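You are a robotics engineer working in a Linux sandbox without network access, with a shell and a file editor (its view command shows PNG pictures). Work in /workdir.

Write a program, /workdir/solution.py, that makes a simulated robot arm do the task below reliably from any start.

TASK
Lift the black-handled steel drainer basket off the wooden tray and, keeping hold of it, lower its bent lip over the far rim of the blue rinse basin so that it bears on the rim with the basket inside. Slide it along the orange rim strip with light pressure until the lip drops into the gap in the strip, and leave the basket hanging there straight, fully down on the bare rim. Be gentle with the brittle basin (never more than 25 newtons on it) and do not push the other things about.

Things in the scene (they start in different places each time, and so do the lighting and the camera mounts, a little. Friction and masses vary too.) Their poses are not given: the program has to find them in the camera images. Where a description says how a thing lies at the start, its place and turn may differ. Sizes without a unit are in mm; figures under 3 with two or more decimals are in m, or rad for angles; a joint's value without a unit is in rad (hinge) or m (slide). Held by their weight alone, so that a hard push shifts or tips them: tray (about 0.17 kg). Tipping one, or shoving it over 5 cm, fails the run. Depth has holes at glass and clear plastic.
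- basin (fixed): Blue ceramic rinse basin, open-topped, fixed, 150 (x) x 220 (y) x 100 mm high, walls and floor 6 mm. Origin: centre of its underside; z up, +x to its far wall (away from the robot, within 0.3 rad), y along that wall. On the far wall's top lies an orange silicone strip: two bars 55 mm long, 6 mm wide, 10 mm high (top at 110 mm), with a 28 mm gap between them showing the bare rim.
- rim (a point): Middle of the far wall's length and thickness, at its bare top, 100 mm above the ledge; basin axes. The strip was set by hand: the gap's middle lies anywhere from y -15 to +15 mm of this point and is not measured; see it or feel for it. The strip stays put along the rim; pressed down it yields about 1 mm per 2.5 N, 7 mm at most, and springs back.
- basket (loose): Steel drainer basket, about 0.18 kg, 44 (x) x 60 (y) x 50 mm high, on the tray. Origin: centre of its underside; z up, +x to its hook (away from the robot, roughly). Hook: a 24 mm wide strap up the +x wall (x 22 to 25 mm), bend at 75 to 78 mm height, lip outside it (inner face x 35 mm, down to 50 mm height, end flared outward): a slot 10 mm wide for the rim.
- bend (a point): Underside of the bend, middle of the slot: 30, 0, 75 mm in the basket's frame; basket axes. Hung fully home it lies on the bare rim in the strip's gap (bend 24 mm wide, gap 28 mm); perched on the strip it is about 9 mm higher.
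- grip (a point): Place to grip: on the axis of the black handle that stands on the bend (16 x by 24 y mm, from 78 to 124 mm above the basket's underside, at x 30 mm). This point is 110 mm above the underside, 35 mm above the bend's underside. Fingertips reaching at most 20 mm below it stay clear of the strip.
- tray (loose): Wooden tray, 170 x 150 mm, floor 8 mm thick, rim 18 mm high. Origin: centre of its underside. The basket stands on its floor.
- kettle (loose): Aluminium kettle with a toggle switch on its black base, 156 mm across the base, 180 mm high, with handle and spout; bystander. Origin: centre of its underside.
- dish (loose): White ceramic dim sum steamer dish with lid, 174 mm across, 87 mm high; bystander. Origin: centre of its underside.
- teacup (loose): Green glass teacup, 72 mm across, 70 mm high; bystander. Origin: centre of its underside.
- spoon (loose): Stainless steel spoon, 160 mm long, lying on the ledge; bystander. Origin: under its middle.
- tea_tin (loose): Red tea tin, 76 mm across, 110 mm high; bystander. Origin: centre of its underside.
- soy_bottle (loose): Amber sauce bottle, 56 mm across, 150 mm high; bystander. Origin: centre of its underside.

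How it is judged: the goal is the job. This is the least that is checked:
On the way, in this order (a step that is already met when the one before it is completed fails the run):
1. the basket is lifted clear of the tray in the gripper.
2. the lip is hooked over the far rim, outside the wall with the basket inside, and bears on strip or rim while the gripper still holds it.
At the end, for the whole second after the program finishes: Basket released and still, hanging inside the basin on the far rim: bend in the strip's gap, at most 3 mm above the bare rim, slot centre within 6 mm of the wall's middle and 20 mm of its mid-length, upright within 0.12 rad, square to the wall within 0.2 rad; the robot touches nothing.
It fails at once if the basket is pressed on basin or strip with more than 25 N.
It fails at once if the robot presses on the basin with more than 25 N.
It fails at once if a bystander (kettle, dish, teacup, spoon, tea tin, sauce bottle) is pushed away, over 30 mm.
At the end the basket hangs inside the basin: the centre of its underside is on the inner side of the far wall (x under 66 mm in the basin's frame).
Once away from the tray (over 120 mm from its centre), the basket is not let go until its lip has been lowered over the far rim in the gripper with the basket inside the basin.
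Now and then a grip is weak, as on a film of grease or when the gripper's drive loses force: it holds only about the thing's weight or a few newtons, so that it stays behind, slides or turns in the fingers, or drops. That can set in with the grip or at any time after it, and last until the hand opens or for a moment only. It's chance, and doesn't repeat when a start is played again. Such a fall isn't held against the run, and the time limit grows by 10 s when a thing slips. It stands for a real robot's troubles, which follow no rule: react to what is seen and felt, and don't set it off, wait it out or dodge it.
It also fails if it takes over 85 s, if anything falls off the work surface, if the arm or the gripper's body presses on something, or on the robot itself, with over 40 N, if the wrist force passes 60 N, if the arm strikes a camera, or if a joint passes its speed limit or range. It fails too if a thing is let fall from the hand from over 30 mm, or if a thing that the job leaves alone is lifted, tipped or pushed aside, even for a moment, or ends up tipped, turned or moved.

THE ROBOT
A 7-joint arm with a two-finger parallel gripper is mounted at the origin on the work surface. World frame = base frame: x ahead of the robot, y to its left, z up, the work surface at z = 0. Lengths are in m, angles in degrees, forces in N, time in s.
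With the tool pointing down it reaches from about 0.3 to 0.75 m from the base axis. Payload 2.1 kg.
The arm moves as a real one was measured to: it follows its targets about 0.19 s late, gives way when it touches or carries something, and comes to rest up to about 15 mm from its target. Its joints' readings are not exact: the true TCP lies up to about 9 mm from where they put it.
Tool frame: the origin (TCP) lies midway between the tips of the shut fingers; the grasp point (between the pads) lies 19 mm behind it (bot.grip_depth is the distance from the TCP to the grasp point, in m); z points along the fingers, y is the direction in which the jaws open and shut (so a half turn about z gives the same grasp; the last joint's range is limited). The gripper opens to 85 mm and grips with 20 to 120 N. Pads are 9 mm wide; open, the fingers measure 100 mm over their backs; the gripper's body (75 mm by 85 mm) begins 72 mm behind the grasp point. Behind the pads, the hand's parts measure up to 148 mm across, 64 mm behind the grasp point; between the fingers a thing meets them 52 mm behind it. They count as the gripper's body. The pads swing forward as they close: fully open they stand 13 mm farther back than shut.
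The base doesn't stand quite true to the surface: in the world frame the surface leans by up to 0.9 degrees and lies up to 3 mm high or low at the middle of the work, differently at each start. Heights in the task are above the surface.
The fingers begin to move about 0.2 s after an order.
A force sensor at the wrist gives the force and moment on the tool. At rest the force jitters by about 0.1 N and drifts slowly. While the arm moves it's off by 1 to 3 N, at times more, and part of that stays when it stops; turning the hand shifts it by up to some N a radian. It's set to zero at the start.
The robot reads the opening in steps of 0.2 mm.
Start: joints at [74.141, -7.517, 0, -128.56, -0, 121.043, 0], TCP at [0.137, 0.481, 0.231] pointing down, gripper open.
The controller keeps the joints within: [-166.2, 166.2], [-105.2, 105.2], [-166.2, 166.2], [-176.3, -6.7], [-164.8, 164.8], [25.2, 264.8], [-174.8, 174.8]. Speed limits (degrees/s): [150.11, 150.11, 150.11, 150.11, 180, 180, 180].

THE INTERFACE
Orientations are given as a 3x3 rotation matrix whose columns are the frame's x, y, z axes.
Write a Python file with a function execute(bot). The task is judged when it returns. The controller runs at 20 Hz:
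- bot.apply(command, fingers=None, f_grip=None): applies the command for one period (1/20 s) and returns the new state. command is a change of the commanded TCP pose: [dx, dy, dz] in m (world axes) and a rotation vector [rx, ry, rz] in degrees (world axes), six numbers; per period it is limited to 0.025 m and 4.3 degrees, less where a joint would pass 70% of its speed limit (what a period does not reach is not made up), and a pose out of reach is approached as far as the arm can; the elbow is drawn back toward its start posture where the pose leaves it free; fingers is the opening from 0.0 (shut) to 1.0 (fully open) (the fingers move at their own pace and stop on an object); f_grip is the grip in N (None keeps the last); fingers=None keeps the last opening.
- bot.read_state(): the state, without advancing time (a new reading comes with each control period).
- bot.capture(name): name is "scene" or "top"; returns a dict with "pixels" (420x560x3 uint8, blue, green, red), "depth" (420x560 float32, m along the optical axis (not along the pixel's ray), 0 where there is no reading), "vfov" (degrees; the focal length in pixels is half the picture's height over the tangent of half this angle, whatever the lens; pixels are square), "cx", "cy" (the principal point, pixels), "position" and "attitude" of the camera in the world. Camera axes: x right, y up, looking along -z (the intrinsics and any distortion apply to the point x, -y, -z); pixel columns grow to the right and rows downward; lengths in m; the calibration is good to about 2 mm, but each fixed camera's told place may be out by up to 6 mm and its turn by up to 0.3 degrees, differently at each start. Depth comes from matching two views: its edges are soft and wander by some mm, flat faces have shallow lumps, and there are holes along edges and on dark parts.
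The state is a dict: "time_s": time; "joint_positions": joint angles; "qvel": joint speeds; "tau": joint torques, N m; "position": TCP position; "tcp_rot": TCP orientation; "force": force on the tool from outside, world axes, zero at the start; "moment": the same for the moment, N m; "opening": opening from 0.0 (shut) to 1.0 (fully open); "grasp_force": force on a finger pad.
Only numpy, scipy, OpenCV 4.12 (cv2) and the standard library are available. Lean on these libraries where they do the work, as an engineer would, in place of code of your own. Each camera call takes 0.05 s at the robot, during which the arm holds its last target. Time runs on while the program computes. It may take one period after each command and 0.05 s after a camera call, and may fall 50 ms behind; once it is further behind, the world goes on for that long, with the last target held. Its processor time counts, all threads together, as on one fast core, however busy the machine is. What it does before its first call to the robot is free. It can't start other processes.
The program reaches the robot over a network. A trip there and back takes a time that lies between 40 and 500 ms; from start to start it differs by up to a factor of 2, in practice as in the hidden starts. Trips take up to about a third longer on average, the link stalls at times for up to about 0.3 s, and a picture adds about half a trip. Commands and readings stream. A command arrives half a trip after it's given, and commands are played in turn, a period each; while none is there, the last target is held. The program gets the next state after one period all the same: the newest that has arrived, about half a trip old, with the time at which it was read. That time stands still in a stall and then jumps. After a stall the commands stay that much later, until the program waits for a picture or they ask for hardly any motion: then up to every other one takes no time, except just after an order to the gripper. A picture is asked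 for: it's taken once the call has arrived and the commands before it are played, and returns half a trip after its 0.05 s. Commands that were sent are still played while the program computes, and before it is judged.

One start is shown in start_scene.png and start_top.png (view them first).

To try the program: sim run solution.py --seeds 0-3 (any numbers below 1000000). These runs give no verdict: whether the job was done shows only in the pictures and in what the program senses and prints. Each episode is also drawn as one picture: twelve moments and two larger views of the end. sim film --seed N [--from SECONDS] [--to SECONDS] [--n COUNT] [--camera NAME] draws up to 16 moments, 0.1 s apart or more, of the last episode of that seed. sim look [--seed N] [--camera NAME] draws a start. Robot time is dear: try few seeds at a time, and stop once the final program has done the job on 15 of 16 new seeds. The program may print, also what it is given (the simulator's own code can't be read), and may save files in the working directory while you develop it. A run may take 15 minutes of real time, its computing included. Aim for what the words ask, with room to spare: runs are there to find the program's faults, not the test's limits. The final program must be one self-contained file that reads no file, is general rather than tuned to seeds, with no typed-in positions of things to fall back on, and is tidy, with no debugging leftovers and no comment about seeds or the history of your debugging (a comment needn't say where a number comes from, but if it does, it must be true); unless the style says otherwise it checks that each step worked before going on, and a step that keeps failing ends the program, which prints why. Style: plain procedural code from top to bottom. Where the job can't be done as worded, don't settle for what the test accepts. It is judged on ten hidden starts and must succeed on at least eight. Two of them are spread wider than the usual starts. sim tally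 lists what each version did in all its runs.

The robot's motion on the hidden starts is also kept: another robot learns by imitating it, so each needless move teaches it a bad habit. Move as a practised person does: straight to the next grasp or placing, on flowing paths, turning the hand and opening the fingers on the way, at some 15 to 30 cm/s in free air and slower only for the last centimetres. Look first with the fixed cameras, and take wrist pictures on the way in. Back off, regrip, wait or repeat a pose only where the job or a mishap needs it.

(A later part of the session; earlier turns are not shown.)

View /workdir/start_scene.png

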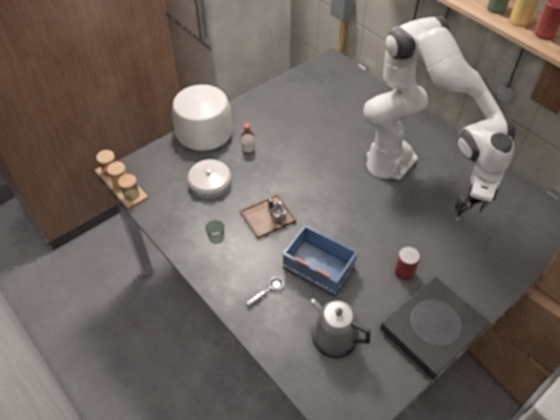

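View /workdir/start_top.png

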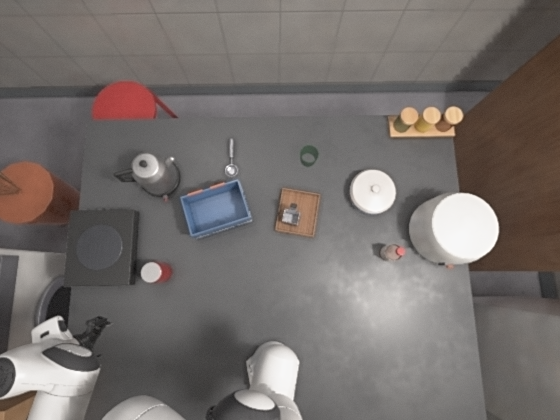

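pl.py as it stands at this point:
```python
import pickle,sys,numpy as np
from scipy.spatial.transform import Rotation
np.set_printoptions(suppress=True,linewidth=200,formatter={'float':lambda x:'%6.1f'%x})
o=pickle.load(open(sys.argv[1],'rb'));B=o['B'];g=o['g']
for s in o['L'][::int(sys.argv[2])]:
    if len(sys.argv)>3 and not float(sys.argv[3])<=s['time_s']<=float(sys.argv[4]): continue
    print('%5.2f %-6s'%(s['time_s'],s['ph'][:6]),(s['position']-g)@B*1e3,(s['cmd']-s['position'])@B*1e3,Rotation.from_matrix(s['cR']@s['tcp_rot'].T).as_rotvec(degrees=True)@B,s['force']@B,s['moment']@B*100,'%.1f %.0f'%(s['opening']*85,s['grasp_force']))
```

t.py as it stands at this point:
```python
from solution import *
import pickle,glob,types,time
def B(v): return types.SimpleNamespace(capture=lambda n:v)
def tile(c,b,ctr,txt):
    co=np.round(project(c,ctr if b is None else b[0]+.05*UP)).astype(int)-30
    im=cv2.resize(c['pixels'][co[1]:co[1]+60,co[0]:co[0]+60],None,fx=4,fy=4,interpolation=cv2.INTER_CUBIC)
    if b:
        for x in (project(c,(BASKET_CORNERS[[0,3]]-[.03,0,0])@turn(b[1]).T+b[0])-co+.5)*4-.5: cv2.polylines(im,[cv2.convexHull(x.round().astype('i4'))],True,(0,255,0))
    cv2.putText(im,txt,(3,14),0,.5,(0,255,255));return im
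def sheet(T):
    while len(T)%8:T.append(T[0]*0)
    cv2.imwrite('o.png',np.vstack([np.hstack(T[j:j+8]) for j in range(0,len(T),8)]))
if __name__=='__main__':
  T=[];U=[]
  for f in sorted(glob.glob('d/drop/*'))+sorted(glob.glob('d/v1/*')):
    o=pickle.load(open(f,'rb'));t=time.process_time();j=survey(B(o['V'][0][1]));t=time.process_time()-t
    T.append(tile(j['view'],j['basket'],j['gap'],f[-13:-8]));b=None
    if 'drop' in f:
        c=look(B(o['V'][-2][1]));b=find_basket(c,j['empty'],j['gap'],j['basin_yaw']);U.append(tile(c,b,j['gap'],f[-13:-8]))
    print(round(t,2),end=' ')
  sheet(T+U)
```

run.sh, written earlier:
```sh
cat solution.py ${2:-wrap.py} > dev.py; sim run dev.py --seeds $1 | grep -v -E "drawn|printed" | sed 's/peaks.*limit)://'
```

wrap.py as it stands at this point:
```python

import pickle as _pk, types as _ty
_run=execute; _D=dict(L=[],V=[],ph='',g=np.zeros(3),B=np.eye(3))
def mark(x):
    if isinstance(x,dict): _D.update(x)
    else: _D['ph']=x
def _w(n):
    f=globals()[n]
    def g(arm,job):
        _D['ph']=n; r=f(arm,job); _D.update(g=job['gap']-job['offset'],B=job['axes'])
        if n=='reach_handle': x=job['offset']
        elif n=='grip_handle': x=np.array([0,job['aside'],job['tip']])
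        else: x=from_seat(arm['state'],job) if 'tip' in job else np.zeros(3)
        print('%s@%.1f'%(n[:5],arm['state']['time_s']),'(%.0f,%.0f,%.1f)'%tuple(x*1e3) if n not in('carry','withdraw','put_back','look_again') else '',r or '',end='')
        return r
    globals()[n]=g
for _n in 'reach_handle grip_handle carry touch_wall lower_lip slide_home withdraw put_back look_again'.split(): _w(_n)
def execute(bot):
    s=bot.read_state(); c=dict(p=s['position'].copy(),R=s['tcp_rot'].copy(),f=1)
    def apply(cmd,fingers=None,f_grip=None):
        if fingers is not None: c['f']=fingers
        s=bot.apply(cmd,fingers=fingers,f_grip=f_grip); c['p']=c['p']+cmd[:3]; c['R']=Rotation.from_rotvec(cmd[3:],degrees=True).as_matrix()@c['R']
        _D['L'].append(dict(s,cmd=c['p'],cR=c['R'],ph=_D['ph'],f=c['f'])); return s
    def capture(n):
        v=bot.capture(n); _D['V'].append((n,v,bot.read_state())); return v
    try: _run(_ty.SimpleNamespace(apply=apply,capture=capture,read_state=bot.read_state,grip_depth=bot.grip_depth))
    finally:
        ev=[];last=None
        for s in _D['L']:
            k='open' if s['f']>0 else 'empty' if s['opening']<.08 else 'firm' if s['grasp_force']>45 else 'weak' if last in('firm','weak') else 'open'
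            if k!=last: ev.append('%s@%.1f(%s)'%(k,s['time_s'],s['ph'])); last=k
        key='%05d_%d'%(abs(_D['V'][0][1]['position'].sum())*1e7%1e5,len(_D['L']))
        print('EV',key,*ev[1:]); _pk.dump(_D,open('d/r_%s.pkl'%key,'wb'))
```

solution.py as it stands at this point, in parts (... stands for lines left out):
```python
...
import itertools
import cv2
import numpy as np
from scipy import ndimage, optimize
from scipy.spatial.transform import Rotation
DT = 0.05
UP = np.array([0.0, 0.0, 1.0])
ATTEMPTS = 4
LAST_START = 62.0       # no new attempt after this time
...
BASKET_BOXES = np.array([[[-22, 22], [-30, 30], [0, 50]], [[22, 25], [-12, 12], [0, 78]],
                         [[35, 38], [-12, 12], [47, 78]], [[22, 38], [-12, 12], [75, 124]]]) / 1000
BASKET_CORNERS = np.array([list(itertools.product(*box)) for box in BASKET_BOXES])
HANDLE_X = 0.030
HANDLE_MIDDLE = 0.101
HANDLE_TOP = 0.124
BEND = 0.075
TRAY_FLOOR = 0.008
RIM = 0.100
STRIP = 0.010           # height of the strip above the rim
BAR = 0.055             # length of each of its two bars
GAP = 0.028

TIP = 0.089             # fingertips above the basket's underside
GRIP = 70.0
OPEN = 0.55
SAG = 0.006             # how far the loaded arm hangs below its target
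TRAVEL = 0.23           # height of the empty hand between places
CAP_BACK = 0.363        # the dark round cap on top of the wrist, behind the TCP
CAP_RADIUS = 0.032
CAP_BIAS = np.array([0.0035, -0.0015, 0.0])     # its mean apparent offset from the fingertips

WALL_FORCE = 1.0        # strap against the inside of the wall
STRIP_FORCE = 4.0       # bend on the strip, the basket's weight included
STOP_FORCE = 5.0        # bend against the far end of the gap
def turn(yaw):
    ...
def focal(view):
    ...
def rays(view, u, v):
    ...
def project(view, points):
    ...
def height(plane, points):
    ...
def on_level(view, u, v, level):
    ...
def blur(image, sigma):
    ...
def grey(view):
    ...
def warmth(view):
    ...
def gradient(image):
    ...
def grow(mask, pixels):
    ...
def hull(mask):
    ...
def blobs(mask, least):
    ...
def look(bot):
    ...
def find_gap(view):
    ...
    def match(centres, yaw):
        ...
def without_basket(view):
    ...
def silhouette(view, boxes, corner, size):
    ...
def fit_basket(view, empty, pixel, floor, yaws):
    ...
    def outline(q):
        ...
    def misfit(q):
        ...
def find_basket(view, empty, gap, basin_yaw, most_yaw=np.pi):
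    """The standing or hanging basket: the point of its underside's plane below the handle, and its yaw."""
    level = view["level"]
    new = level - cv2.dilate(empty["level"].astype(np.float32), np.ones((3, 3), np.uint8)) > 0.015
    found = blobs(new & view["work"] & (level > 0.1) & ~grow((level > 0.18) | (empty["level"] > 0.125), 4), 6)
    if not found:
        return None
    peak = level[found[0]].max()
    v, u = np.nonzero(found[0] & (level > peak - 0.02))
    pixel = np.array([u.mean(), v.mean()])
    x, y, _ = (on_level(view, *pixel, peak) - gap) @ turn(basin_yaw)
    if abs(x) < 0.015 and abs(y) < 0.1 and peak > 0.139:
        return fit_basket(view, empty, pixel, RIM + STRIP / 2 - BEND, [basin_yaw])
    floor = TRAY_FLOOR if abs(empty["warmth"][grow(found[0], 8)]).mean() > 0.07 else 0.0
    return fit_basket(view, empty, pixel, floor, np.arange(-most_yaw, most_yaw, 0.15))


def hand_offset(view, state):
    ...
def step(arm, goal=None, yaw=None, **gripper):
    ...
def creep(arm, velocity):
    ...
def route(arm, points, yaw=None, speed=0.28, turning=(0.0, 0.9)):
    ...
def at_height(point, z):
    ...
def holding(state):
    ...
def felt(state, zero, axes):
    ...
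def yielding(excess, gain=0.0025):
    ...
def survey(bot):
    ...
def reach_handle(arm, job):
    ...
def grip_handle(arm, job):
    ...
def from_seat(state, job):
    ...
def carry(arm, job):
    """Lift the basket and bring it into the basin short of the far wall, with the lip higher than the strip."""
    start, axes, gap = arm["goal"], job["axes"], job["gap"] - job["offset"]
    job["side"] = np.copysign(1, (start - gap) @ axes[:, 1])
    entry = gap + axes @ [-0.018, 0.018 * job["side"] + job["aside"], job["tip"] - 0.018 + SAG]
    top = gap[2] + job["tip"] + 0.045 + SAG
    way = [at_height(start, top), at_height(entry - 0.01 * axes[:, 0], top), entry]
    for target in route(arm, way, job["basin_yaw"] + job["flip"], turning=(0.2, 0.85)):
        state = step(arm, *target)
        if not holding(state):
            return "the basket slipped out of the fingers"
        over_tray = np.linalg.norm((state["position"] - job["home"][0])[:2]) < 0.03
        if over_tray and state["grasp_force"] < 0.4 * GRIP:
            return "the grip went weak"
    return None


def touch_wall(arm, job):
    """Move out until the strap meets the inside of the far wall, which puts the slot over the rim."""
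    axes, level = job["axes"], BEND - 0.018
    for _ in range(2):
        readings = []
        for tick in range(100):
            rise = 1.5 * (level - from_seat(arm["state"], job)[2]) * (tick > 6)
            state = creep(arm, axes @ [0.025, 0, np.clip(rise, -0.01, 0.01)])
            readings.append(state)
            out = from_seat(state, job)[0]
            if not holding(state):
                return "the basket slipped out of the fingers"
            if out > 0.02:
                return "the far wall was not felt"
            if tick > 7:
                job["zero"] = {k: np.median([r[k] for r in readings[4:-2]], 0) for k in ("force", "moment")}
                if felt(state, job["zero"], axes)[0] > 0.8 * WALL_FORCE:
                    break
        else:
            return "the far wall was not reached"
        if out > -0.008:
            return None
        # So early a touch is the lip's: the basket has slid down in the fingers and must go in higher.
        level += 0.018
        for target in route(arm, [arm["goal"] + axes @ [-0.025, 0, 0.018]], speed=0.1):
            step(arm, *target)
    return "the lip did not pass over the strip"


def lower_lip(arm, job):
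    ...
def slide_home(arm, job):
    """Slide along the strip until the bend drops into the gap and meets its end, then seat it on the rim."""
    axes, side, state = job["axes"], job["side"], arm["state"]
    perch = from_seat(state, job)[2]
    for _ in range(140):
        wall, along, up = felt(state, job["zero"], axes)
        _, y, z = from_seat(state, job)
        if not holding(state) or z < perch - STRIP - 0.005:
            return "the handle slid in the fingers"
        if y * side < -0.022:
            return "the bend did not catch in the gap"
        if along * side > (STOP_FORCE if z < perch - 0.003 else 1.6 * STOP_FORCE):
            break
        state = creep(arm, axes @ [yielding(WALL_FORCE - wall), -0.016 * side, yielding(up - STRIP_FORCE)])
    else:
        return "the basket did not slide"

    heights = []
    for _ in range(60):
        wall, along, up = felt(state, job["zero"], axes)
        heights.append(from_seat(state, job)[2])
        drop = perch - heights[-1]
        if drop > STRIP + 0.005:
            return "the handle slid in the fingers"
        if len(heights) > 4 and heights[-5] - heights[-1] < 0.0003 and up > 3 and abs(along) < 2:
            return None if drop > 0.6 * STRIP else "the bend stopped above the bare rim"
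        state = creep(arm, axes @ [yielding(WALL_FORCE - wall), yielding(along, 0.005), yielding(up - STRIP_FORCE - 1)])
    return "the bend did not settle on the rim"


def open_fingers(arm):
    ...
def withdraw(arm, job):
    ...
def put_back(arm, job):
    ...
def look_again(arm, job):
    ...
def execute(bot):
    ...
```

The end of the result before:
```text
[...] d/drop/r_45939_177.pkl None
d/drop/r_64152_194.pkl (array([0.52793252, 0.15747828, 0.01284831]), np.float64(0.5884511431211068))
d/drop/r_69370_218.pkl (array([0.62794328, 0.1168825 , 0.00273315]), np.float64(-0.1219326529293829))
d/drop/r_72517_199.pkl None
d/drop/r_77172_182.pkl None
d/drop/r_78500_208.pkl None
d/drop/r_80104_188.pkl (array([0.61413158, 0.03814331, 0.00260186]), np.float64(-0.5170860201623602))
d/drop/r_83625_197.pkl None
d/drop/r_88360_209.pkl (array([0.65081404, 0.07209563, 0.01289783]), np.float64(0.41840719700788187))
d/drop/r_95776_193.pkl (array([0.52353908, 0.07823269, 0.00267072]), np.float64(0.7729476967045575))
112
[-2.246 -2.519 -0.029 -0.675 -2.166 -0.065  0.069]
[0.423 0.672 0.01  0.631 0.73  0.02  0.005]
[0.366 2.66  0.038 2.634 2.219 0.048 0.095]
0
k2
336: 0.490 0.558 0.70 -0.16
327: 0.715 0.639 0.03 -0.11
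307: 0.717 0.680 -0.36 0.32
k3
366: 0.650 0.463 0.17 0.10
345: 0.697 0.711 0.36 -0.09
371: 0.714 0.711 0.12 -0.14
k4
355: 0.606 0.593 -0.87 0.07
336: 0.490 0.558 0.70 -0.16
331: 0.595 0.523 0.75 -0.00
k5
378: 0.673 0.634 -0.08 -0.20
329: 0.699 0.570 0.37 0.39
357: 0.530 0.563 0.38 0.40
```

```bash
cd /workdir; python3 - <<'E'
s=open('wrap.py').read()
s=s.replace("_D['ph']=n; r=f(arm,job);","_A[:]=arm,job; _D['ph']=n; r=f(arm,job);").replace("def _w(n):","_A=[]\ndef _w(n):")
s=s.replace("        ev=[];","""        arm,job=_A; look_again(arm,job)
        if job['basket']: print('SEEN',(((job['basket'][0]+BEND*UP-job['gap'])@job['axes'])*1e3).round(1),round(job['basket'][1]-job['basin_yaw'],2))
        ev=[];""")
open('wrap.py','w').write(s)
for m,(ph,n) in dict(A=('carry',1),B=('touch_wall',3),C=('slide_home',10)).items():
    open(f'w{m}.py','w').write(s.replace("        s=bot.apply(cmd,",f"""        if _D['ph']=='{ph}' or 'n' in c:
            c['n']=c.get('n',0)+1
            if {n}<=c['n']<{n}+12: fingers=.24
            if c['n']=={n}+12: fingers=c['f']
        s=bot.apply(cmd,"""))
open('wD.py','w').write("\n_t=touch_wall;_n=[]\ndef touch_wall(a,j):\n    r=_t(a,j);_n.append(1);return r or ('injected' if len(_n)==1 else None)\n"+s)
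open('wE.py','w').write("\nTIP+=.023;_g=grip_handle\ndef grip_handle(a,j):\n    global TIP\n    r=_g(a,j)\n    if TIP>.1: TIP-=.023;j['tip']-=.023\n    return r\n"+s)
E
sh run.sh 101,307,371,355,331,357,336; i=400; for m in A B C D E; do echo == $m; sh run.sh $i-$((i+1)) w$m.py; i=$((i+2)); done
```

```text
seed 101: ran (19.82 s, 0.18 s of it while the program computed)
   {'wrist_N': 9.4, 'joint_speed': 0.33}
    reach@5.0 (-1,3,-3.3) grip_@5.5 (0,1,85.1) carry@7.7  touch@9.3 (3,-19,56.5) lower@11.1 (3,-18,7.5) slide@14.8 (2,3,0.3) withd@16.3  The basket hangs in the strip's gap.
    look_@18.0  SEEN [  4.3  -0.8 -16.9] -0.03
    EV 04275_351 firm@5.5(grip_handle) open@14.9(withdraw)
seed 307: ran (18.79 s, 0.08 s of it while the program computed)
   {'wrist_N': 7.63, 'joint_speed': 0.36}
    reach@4.3 (-2,12,-1.2) grip_@4.8 (0,1,85.0) carry@6.8  touch@7.9 (-0,23,56.7) lower@9.8 (0,21,8.9) slide@13.4 (0,-0,1.3) withd@14.8  The basket hangs in the strip's gap.
    look_@17.1  SEEN [ 3.3 -3.2  4.8] 0.03
    EV 82335_331 firm@4.8(grip_handle) open@13.4(withdraw)
seed 371: ran (19.84 s, 0.08 s of it while the program computed)
   {'wrist_N': 6.71, 'joint_speed': 0.36}
    reach@4.9 (-3,6,2.6) grip_@5.7 (0,2,84.5) carry@7.7  touch@9.2 (1,20,57.0) lower@10.9 (2,20,7.2) slide@14.4 (1,0,-0.3) withd@15.8  The basket hangs in the strip's gap.
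    look_@17.9  SEEN [5.4 1.8 4.8] 0.06
    EV 46160_345 firm@5.7(grip_handle) open@14.5(withdraw)
seed 355: ran (18.44 s, 0.09 s of it while the program computed)
   {'wrist_N': 6.41, 'joint_speed': 0.47}
    reach@4.3 (-6,8,1.9) grip_@4.8 (0,-2,85.1) carry@6.8  touch@8.2 (-1,18,57.2) lower@10.0 (-0,19,7.8) slide@13.4 (-2,-1,0.8) withd@14.8  The basket hangs in the strip's gap.
    look_@16.8  SEEN [ 3.4 -0.   4.7] 0.08
    EV 76057_326 firm@4.8(grip_handle) open@13.5(withdraw)
seed 331: ran (19.84 s, 0.17 s of it while the program computed)
   {'wrist_N': 5.88, 'joint_speed': 0.31}
    reach@5.0 (-2,0,4.7) grip_@5.8 (0,2,87.7) carry@7.9  touch@9.5 (4,-17,56.8) lower@11.4 (4,-17,8.3) slide@14.7 (4,5,0.2) withd@16.1  The basket hangs in the strip's gap.
    look_@18.1  SEEN [  6.3   4.5 -17.1] -0.03
    EV 03977_350 firm@5.8(grip_handle) open@14.8(withdraw)
seed 357: ran (19.44 s, 0.17 s of it while the program computed)
   {'wrist_N': 7.37, 'joint_speed': 0.34}
    reach@5.1 (1,-5,2.1) grip_@5.7 (0,1,85.1) carry@7.9  touch@9.6 (5,-15,57.3) lower@11.3 (5,-15,9.2) slide@14.6 (3,2,1.8) withd@15.9  The basket hangs in the strip's gap.
    look_@17.7  SEEN [  3.2   2.5 -17.2] -0.0
    EV 03056_344 firm@5.7(grip_handle) open@14.6(withdraw)
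seed 336: ran (20.04 s, 0.08 s of it while the program computed)
   {'wrist_N': 7.33, 'joint_speed': 0.36}
    reach@5.1 (-3,3,0.0) grip_@5.7 (0,3,83.6) carry@7.8  touch@9.5 (5,-20,57.1) lower@11.2 (5,-19,8.0) slide@15.0 (4,7,0.2) withd@16.4  The basket hangs in the strip's gap.
    look_@18.3  SEEN [-0.8  1.4  5.1] -0.02
    EV 77851_356 firm@5.7(grip_handle) open@15.0(withdraw)
7 run
== A
seed 400: ran (20.75 s, 0.18 s of it while the program computed)
   {'wrist_N': 6.25, 'joint_speed': 0.27}
    reach@4.9 (0,1,6.5) grip_@5.4 (0,-1,87.3) carry@5.8  the grip went weakput_b@7.5  Attempt 1: the grip went weak.
    grip_@8.0 (0,0,87.6) carry@10.1  touch@11.6 (4,-17,56.9) lower@13.2 (4,-16,8.5) slide@16.1 (3,4,-0.2) withd@17.4  The basket hangs in the strip's gap.
    look_@19.1  SEEN [  4.7   8.5 -17.1] 0.08
    EV 29138_371 firm@5.4(grip_handle) weak@5.8(carry) empty@6.5(put_back) open@6.5(put_back) firm@8.0(grip_handle) open@16.2(withdraw)
seed 401: ran (19.52 s, 0.17 s of it while the program computed)
   {'wrist_N': 8.14, 'joint_speed': 0.31}
    reach@3.7 (-6,5,-1.6) grip_@4.2 (0,-3,86.8) carry@4.5  the grip went weakput_b@6.0  Attempt 1: the grip went weak.
    grip_@6.6 (0,1,87.9) carry@8.7  touch@10.0 (-2,20,58.2) lower@11.6 (-2,18,8.4) slide@14.8 (-3,-4,0.2) withd@16.1  The basket hangs in the strip's gap.
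    look_@17.9  SEEN [  4.6  -4.5 -16.8] 0.04
    EV 48796_350 firm@4.2(grip_handle) weak@4.5(carry) firm@5.1(put_back) open@5.3(put_back) firm@6.6(grip_handle) open@14.8(withdraw)
2 run
== B
seed 402: ran (27.85 s, 0.28 s of it while the program computed)
   {'wrist_N': 5.99, 'joint_speed': 0.47}
    reach@4.4 (-9,9,4.6) grip_@4.9 (0,-1,87.5) carry@6.9  touch@8.0 (-2,-20,60.2) the basket slipped out of the fingerswithd@9.0  Attempt 1: the basket slipped out of the fingers.
    look_@10.8  reach@14.2 (-7,12,4.6) grip_@14.8 (0,1,105.4) carry@17.5  touch@19.0 (5,13,56.3) lower@20.6 (5,15,10.5) slide@23.3 (5,3,2.5) withd@24.4  The basket hangs in the strip's gap.
    look_@26.2  SEEN [  6.    5.6 -16.9] 0.01
    EV 58758_501 firm@4.9(grip_handle) weak@7.3(touch_wall) open@8.1(withdraw) firm@14.8(grip_handle) open@23.3(withdraw)
seed 403: ran (27.78 s, 0.22 s of it while the program computed)
   {'wrist_N': 7.78, 'joint_speed': 0.26}
    reach@4.8 (1,1,-5.0) grip_@5.4 (0,-0,86.0) carry@7.5  touch@8.8 (-1,-17,61.4) the basket slipped out of the fingerswithd@9.9  Attempt 1: the basket slipped out of the fingers.
    look_@11.6  reach@14.8 (1,4,-5.0) grip_@15.3 (0,-2,105.5) carry@16.5  touch@17.9 (4,17,56.6) lower@19.8 (4,17,9.4) slide@23.1 (2,1,2.4) withd@24.4  The basket hangs in the strip's gap.
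    look_@26.1  SEEN [2.5 2.4 5.3] 0.05
    EV 56341_502 firm@5.4(grip_handle) weak@8.1(touch_wall) empty@8.8(touch_wall) open@8.8(withdraw) firm@15.3(grip_handle) open@23.1(withdraw)
2 run
== C
seed 404: ran (18.71 s, 0.17 s of it while the program computed)
   {'wrist_N': 8.2, 'joint_speed': 0.31}
    reach@3.9 (-4,8,-0.8) grip_@4.4 (0,-2,86.2) carry@6.5  touch@7.9 (0,18,57.4) lower@9.6 (1,17,9.3) slide@13.6 (-0,-10,1.5) withd@15.0  The basket hangs in the strip's gap.
    look_@16.8  SEEN [  6.   -4.5 -16.7] -0.06
    EV 58930_326 firm@4.4(grip_handle) weak@10.4(slide_home) firm@11.1(slide_home) open@13.6(withdraw)
seed 405: ran (18.93 s, 0.17 s of it while the program computed)
   {'wrist_N': 6.42, 'joint_speed': 0.31}
    reach@5.0 (-0,-1,-1.9) grip_@5.5 (0,2,83.5) carry@7.8  touch@9.2 (4,-15,56.6) lower@10.9 (4,-16,9.3) slide@14.2 (5,10,0.0) withd@15.4  The basket hangs in the strip's gap.
    look_@17.3  SEEN [  7.9  -0.7 -16.8] -0.04
    EV 19194_339 firm@5.5(grip_handle) weak@11.7(slide_home) firm@12.3(slide_home) open@14.2(withdraw)
2 run
== D
seed 406: stopped at 9.77 s: the program stopped with an error, or used up its computing time (9.77 s, 0.09 s of it while the program computed)
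   {'wrist_N': 4.05, 'joint_speed': 0.31}
    Traceback (most recent call last):
      File "/workdir/dev.py", line 605, in execute
        try: _run(_ty.SimpleNamespace(apply=apply,capture=capture,read_state=bot.read_state,grip_depth=bot.grip_depth))
             ~~~~^^^^^^^^^^^^^^^^^^^^^^^^^^^^^^^^^^^^^^^^^^^^^^^^^^^^^^^^^^^^^^^^^^^^^^^^^^^^^^^^^^^^^^^^^^^^^^^^^^^^^^
      File "/workdir/dev.py", line 554, in execute
        trouble = trouble or grip_handle(arm, job) or carry(arm, job) or touch_wall(arm, job) or lower_lip(arm, job)
                                                                         ~~~~~~~~~~^^^^^^^^^^
      File "/workdir/dev.py", line 589, in g
        _A[:]=arm,job; _D['ph']=n; r=f(arm,job); _D.update(g=job['gap']-job['offset'],B=job['axes'])
                                     ~^^^^^^^^^
      File "/workdir/dev.py", line 578, in touch_wall
        r=_t(a,j);_n.append(1);return r or ('injected' if len(_n)==1 else None)
                  ^^^^^^^^^
    AttributeError: 'str' object has no attribute 'append'
    reach@3.8 (-7,3,4.2) grip_@4.3 (0,-2,86.4) carry@6.6  look_@9.5  SEEN [ 0.7 19.6  5.1] -0.02
    EV 48589_182 firm@4.3(grip_handle) open@7.9(look_again)
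seed 407: stopped at 10.32 s: the program stopped with an error, or used up its computing time (10.32 s, 0.08 s of it while the program computed)
   {'wrist_N': 3.34, 'joint_speed': 0.35}
    Traceback (most recent call last):
      File "/workdir/dev.py", line 605, in execute
        try: _run(_ty.SimpleNamespace(apply=apply,capture=capture,read_state=bot.read_state,grip_depth=bot.grip_depth))
             ~~~~^^^^^^^^^^^^^^^^^^^^^^^^^^^^^^^^^^^^^^^^^^^^^^^^^^^^^^^^^^^^^^^^^^^^^^^^^^^^^^^^^^^^^^^^^^^^^^^^^^^^^^
      File "/workdir/dev.py", line 554, in execute
        trouble = trouble or grip_handle(arm, job) or carry(arm, job) or touch_wall(arm, job) or lower_lip(arm, job)
                                                                         ~~~~~~~~~~^^^^^^^^^^
      File "/workdir/dev.py", line 589, in g
        _A[:]=arm,job; _D['ph']=n; r=f(arm,job); _D.update(g=job['gap']-job['offset'],B=job['axes'])
                                     ~^^^^^^^^^
      File "/workdir/dev.py", line 578, in touch_wall
        r=_t(a,j);_n.append(1);return r or ('injected' if len(_n)==1 else None)
                  ^^^^^^^^^
    AttributeError: 'str' object has no attribute 'append'
    reach@4.1 (-2,7,-0.1) grip_@4.6 (0,-1,86.0) carry@6.8  look_@10.0  SEEN [ 6.4 12.3  5.1] -0.07
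    EV 70888_189 firm@4.6(grip_handle) open@8.0(look_again)
2 run
== E
seed 408: ran (19.57 s, 0.09 s of it while the program computed)
   {'wrist_N': 7.07, 'joint_speed': 0.26}
    reach@3.6 (-3,0,-1.0) grip_@4.2 (0,-3,87.9) carry@4.4  the grip went weakput_b@6.1  Attempt 1: the grip went weak.
    grip_@6.6 (0,-3,87.9) carry@8.8  touch@10.2 (-3,19,57.1) lower@11.8 (-3,20,8.0) slide@15.2 (-5,-4,-0.3) withd@16.5  The basket hangs in the strip's gap.
    look_@18.0  SEEN [ 3.5 -2.9  5.2] -0.0
    EV 74403_353 firm@4.2(grip_handle) weak@4.4(carry) open@5.4(put_back) firm@6.6(grip_handle) open@15.2(withdraw)
seed 409: ran (28.81 s, 0.21 s of it while the program computed)
   {'wrist_N': 8.13, 'joint_speed': 0.36}
    reach@4.2 (-6,5,2.3) grip_@4.8 (0,2,84.8) carry@5.1  the grip went weakput_b@5.6  the basket slipped out of the fingerswithd@7.0  Attempt 1: the grip went weak.
    look_@9.2  reach@13.2 (-6,5,2.3) grip_@13.8 (0,-0,85.8) carry@15.8  touch@17.3 (1,21,56.7) lower@19.1 (2,21,7.6) slide@23.4 (2,-7,0.3) withd@24.8  The basket hangs in the strip's gap.
    look_@27.0  SEEN [ 2.  -6.1  5.1] -0.07
    EV 86186_518 firm@4.8(grip_handle) weak@5.0(carry) open@5.7(withdraw) firm@13.8(grip_handle) open@23.4(withdraw)
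2 run
```

```bash
cd /workdir; python3 pl.py d/r_74403_353.pkl 2 3.9 5.5 | cut -c1-35,81-;echo; python3 pl.py d/r_86186_518.pkl 2 4.5 6 | cut -c1-35,81-
cat > u3.py <<'E'
from t import *
import solution as S
fb=S.fit_basket
def w(view,empty,pixel,floor,yaws):
    u,v=pixel.round().astype(int);pk=view['level'][v-3:v+4,u-3:u+4].max();print(f,round(pk,3),((on_level(view,*pixel,pk-.01)-j['gap'])@j['axes']*1e3).round());return fb(view,empty,pixel,floor,yaws)
import glob
for f in sorted(glob.glob('d/r_*'))+glob.glob('d/drop/r_37498*')+glob.glob('d/drop/r_41242*'):
    o=pickle.load(open(f,'rb'));S.fit_basket=fb;j=survey(B(o['V'][0][1]));S.fit_basket=w
    for k in [-2] if 'drop' in f else [2,-1] if len(o['V'])>3 else [-1]: find_basket(look(B(o['V'][k][1])),j['empty'],j['gap'],j['basin_yaw'])
E
python3 u3.py
```

```text
 3.91 grip_h [-133.4  356.8   21.4]] [   0.1   -0.2   -0.1] [   1.8   -2.3    0.8] 43.2 0
 4.00 grip_h [-133.2  356.7   21.5]] [  -0.2    0.1   -0.1] [   1.0   -2.2   -2.0] 29.6 0
 4.11 grip_h [-132.7  356.5   21.7]] [  -1.0    0.3   -0.8] [  12.4   25.3   -0.6] 14.0 35
 4.21 carry  [-132.5  356.6   21.8]] [  -0.1   -0.0   -1.0] [   1.5   -5.2   -1.0] 12.0 70
 4.31 carry  [-132.5  356.7   21.9]] [  -0.4   -0.4   -0.2] [  -8.8    1.1    1.4] 12.0 70
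 4.41 carry  [-132.5  356.7   21.9]] [   0.1   -0.0   -1.2] [   6.8   -7.6   -2.1] 14.7 22
 4.51 put_ba [-132.0  357.0   22.8]] [  -0.2    0.2   -2.3] [   0.5   -1.6    0.3] 14.7 21
 4.61 put_ba [-130.6  358.0   28.0]] [  -0.7   -0.0   -2.2] [   2.4    1.4    2.0] 14.7 18
 4.71 put_ba [-129.2  358.2   33.8]] [  -0.4    1.2   -1.2] [   5.5    5.3   -0.9] 14.0 19
 4.81 put_ba [-128.2  357.1   36.2]] [   0.0    0.1   -0.1] [   2.6   -1.0   -2.7] 13.2 21
 4.90 put_ba [-128.0  356.1   36.1]] [   0.1   -0.0   -0.6] [   3.4   -7.4   -0.5] 13.2 21
 5.01 put_ba [-128.5  355.5   35.6]] [   0.8   -0.0    0.2] [  -0.2   -9.7   -1.6] 13.2 21
 5.11 put_ba [-129.4  355.0   34.6]] [  -0.1    0.2    0.8] [   1.1  -10.2   -1.0] 13.2 21
 5.21 put_ba [-129.9  354.7   33.4]] [   0.1   -0.2    2.6] [  -1.9   -9.7   -1.7] 13.2 27
 5.31 put_ba [-129.9  354.8   32.4]] [  -0.3   -0.1    3.5] [  -3.8   -2.3   -0.4] 13.2 30
 5.41 put_ba [-129.9  354.9   30.2]] [  -0.1    0.2    2.2] [  -3.0  -14.6   -0.1] 14.0 23

 4.61 grip_h [  77.1  298.3   15.7]] [   0.8   -0.2    0.2] [  -4.9   -1.9   -0.9] 35.9 0
 4.70 grip_h [  77.2  298.1   15.5]] [   0.5   -0.2   -0.1] [  -5.6   -0.5   -0.4] 22.2 0
 4.81 grip_h [  77.9  297.8   15.7]] [   0.8   -0.3    2.2] [  -2.5    0.1   -0.8] 12.4 72
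 4.90 carry  [  77.9  297.8   15.7]] [   0.7   -0.0    1.7] [  -5.6    1.7   -1.7] 12.4 72
 5.01 carry  [  78.2  297.9   15.7]] [   0.7    0.0   -1.0] [  -6.8   -5.5   -0.4] 14.1 37
 5.11 put_ba [  78.1  297.9   15.3]] [   1.1   -0.6    0.8] [  -6.3   -7.1    0.8] 15.5 8
 5.21 put_ba [  78.2  297.9   15.3]] [   0.9   -0.0   -0.8] [  -5.1   -4.1   -0.6] 15.5 8
 5.31 put_ba [  78.7  297.6   16.5]] [   0.6   -0.2   -0.9] [  -4.0   13.5   -1.2] 15.5 8
 5.41 put_ba [  80.8  297.1   22.4]] [   0.8    0.3   -1.4] [  -7.1    5.6    1.0] 15.5 7
 5.51 put_ba [  82.6  297.2   30.1]] [   0.3   -0.2   -0.2] [  -7.3    6.6    0.6] 15.5 5
 5.60 put_ba [  83.6  297.8   33.6]] [  -0.2   -0.0    1.0] [  -0.7   25.5   -1.5] 8.4 0
 5.71 withdr [  83.5  298.7   33.6]] [   0.5   -0.1   -0.0] [  -7.0   -1.6   -0.2] 0.0 0
 5.81 withdr [  83.0  299.2   32.8]] [   0.8   -0.3    2.2] [  -6.5   -9.5    0.1] 0.0 1
 5.91 withdr [  83.0  299.2   32.7]] [   1.3   -0.1    5.4] [  -6.6  -17.7   -2.4] 0.0 3
d/r_03056_344.pkl 0.138 [-5.  4. 28.]
d/r_03977_350.pkl 0.137 [-2.  0. 27.]
d/r_04275_351.pkl 0.136 [-9. -2. 27.]
d/r_19194_339.pkl 0.138 [-3. -1. 28.]
d/r_29138_371.pkl 0.136 [-7.  3. 26.]
d/r_46160_345.pkl 0.142 [-1.  6. 32.]
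d/r_48589_182.pkl 0.144 [-1. 18. 34.]
d/r_48796_350.pkl 0.139 [-1. -1. 29.]
d/r_56341_502.pkl 0.125 [-14.  17.  16.]
d/r_56341_502.pkl 0.141 [-6.  6. 31.]
d/r_58758_501.pkl 0.119 [-30.  51.   9.]
d/r_58758_501.pkl 0.139 [-3.  2. 29.]
d/r_58930_326.pkl 0.136 [-7.  0. 27.]
d/r_70888_189.pkl 0.153 [-6. 15. 43.]
d/r_74403_353.pkl 0.141 [-2.  0. 31.]
d/r_76057_326.pkl 0.14 [-1.  3. 30.]
d/r_77851_356.pkl 0.141 [-7.  3. 31.]
d/r_82335_331.pkl 0.14 [-3. -5. 30.]
d/r_86186_518.pkl 0.12 [ 62. 300.   9.]
d/r_86186_518.pkl 0.142 [-5. -5. 32.]
d/drop/r_37498_199.pkl 0.125 [-21.  12.  15.]
d/drop/r_41242_179.pkl 0.119 [-15.  -1.   9.]
```

```bash
cd /workdir; python3 - <<'E'
s=open('solution.py').read()
def rep(a,b):
    global s
    assert s.count(a)==1,a
    s=s.replace(a,b)
rep("    if abs(x) < 0.015 and abs(y) < 0.1 and peak > 0.139:\n","    on_rim = abs(x) < 0.02 and abs(y) < 0.1 and peak > 0.131\n    if on_rim:\n")
rep("drop > 0.6 * STRIP","drop > STRIP / 2")
rep("TRAVEL = 0.23 ","DIP = 0.018             # the basket's underside below the rim while it feels for the wall\nRUN_UP = 0.018          # where the bend lands on the strip, from the middle of the gap\nTRAVEL = 0.23 ")
rep('''0.018 * job["side"] + job["aside"], job["tip"] - 0.018 + SAG''','''RUN_UP * job["side"] + job["aside"], job["tip"] - DIP + SAG''')
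rep("BEND - 0.018","BEND - DIP")
open('solution.py','w').write(s)
s=open('wrap.py').read()
open('wD.py','w').write("\n_t=touch_wall;_q=[]\ndef touch_wall(a,j):\n    r=_t(a,j);_q.append(1);return r or ('injected' if len(_q)==1 else None)\n"+s)
open('wF.py','w').write("\n_t=slide_home;_q=[]\ndef slide_home(a,j):\n    _q.append(1);return 'injected' if len(_q)==1 else _t(a,j)\n"+s)
import pickle,glob,numpy as np
M=[]
for f in glob.glob('d/r_*')+glob.glob('d/v2/*'):
    L=[x for x in pickle.load(open(f,'rb'))['L'] if x['ph']=='withdraw' and x['opening']>.35][-16:]
    if L:M.append(max(np.linalg.norm((x['moment']-L[0]['moment'])[:2])/.27 for x in L))
print('snag margin',np.sort(M)[-4:])
E
for a in "406-407 wD.py" "408-409 wE.py" "410-411 wF.py"; do echo == $a; sh run.sh $a; done
```

```text
snag margin [0.2406699  0.25304811 0.25991827 0.31607108]
== 406-407 wD.py
seed 406: ran (29.07 s, 0.08 s of it while the program computed)
   {'wrist_N': 7.73, 'joint_speed': 0.31}
    reach@3.8 (-7,3,4.2) grip_@4.3 (0,-2,86.4) carry@6.6  touch@7.8 (-3,20,58.3) injectedput_b@12.1  Attempt 1: injected.
    grip_@12.7 (0,1,86.4) carry@12.9  the grip went weakput_b@14.9  Attempt 2: the grip went weak.
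    grip_@15.6 (0,-0,83.1) carry@17.9  touch@19.2 (-1,20,57.8) lower@20.9 (-3,18,6.7) slide@24.6 (-4,-9,-1.7) withd@25.9  The basket hangs in the strip's gap.
    look_@27.5  SEEN [ 0.4 -3.4  5.2] -0.02
    EV 48589_542 firm@4.3(grip_handle) open@11.5(put_back) firm@12.7(grip_handle) weak@12.9(carry) open@14.3(put_back) firm@15.6(grip_handle) open@24.6(withdraw)
seed 407: ran (27.43 s, 0.14 s of it while the program computed)
   {'wrist_N': 7.7, 'joint_speed': 0.35}
    reach@4.1 (-2,7,-0.1) grip_@4.6 (0,-1,86.0) carry@6.8  touch@8.0 (-1,20,57.1) injectedput_b@12.3  Attempt 1: injected.
    grip_@13.0 (0,1,84.7) carry@15.2  touch@16.5 (-0,19,57.9) lower@18.1 (-0,20,10.1) slide@22.4 (-2,-8,2.9) withd@23.8  The basket hangs in the strip's gap.
    look_@25.7  SEEN [ 3.3 -4.3  5. ] -0.01
    EV 70888_504 firm@4.6(grip_handle) open@11.6(put_back) firm@13.0(grip_handle) weak@16.2(touch_wall) firm@16.3(touch_wall) open@22.5(withdraw)
2 run
== 408-409 wE.py
seed 408: ran (16.28 s, 0.08 s of it while the program computed)
   {'wrist_N': 7.07, 'joint_speed': 0.26}
    reach@3.6 (-3,0,-1.0) grip_@4.2 (0,-3,87.9) carry@6.4  touch@7.5 (-3,19,57.6) lower@8.5 (-2,20,29.5) slide@12.1 (-5,-7,22.3) withd@13.2  The basket hangs in the strip's gap.
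    look_@14.8  SEEN [ 3.4 -0.7  5.4] 0.04
    EV 74403_288 firm@4.2(grip_handle) open@12.2(withdraw)
seed 409: ran (18.42 s, 0.08 s of it while the program computed)
   {'wrist_N': 9.17, 'joint_speed': 0.36}
    reach@4.2 (-6,5,2.3) grip_@4.8 (0,2,84.8) carry@6.8  touch@8.1 (1,23,58.2) lower@9.3 (3,22,30.0) slide@13.2 (2,-6,22.8) withd@14.4  The basket hangs in the strip's gap.
    look_@16.6  SEEN [ 0.7 -7.7  4.9] -0.12
    EV 86186_323 firm@4.8(grip_handle) open@13.2(withdraw)
2 run
== 410-411 wF.py
seed 410: ran (29.24 s, 0.14 s of it while the program computed)
   {'wrist_N': 5.46, 'joint_speed': 0.25}
    reach@3.7 (-2,17,6.2) grip_@4.2 (0,-0,85.8) carry@6.3  touch@7.7 (3,19,56.8) lower@9.3 (3,19,10.5) slide@9.3 (3,19,10.5) injectedwithd@10.5  Attempt 1: injected.
    look_@12.5  reach@16.1 (-1,14,6.2) grip_@16.6 (0,3,86.1) carry@17.7  touch@19.2 (5,18,56.5) lower@21.2 (5,18,9.5) slide@24.4 (4,-4,0.7) withd@25.6  The basket hangs in the strip's gap.
    look_@27.7  SEEN [ 3.1 -0.4  4.8] 0.07
    EV 13703_539 firm@4.2(grip_handle) open@9.3(withdraw) firm@16.6(grip_handle) weak@17.3(carry) firm@17.4(carry) open@24.4(withdraw)
seed 411: ran (31.11 s, 0.14 s of it while the program computed)
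   {'wrist_N': 5.83, 'joint_speed': 0.39}
    reach@4.8 (-4,9,-5.4) grip_@5.4 (0,2,84.1) carry@7.6  touch@8.8 (1,-15,56.8) lower@10.5 (2,-15,8.8) slide@10.5 (2,-15,8.8) injectedwithd@11.7  Attempt 1: injected.
    look_@14.0  reach@17.8 (-1,8,-5.4) grip_@18.4 (0,1,85.6) carry@19.6  touch@20.9 (4,-15,56.7) lower@22.9 (5,-16,5.5) slide@26.1 (4,3,-3.3) withd@27.3  The basket hangs in the strip's gap.
    look_@29.5  SEEN [5.  1.2 5.1] 0.01
    EV 29336_571 firm@5.4(grip_handle) open@10.6(withdraw) firm@18.4(grip_handle) open@26.1(withdraw)
2 run
```

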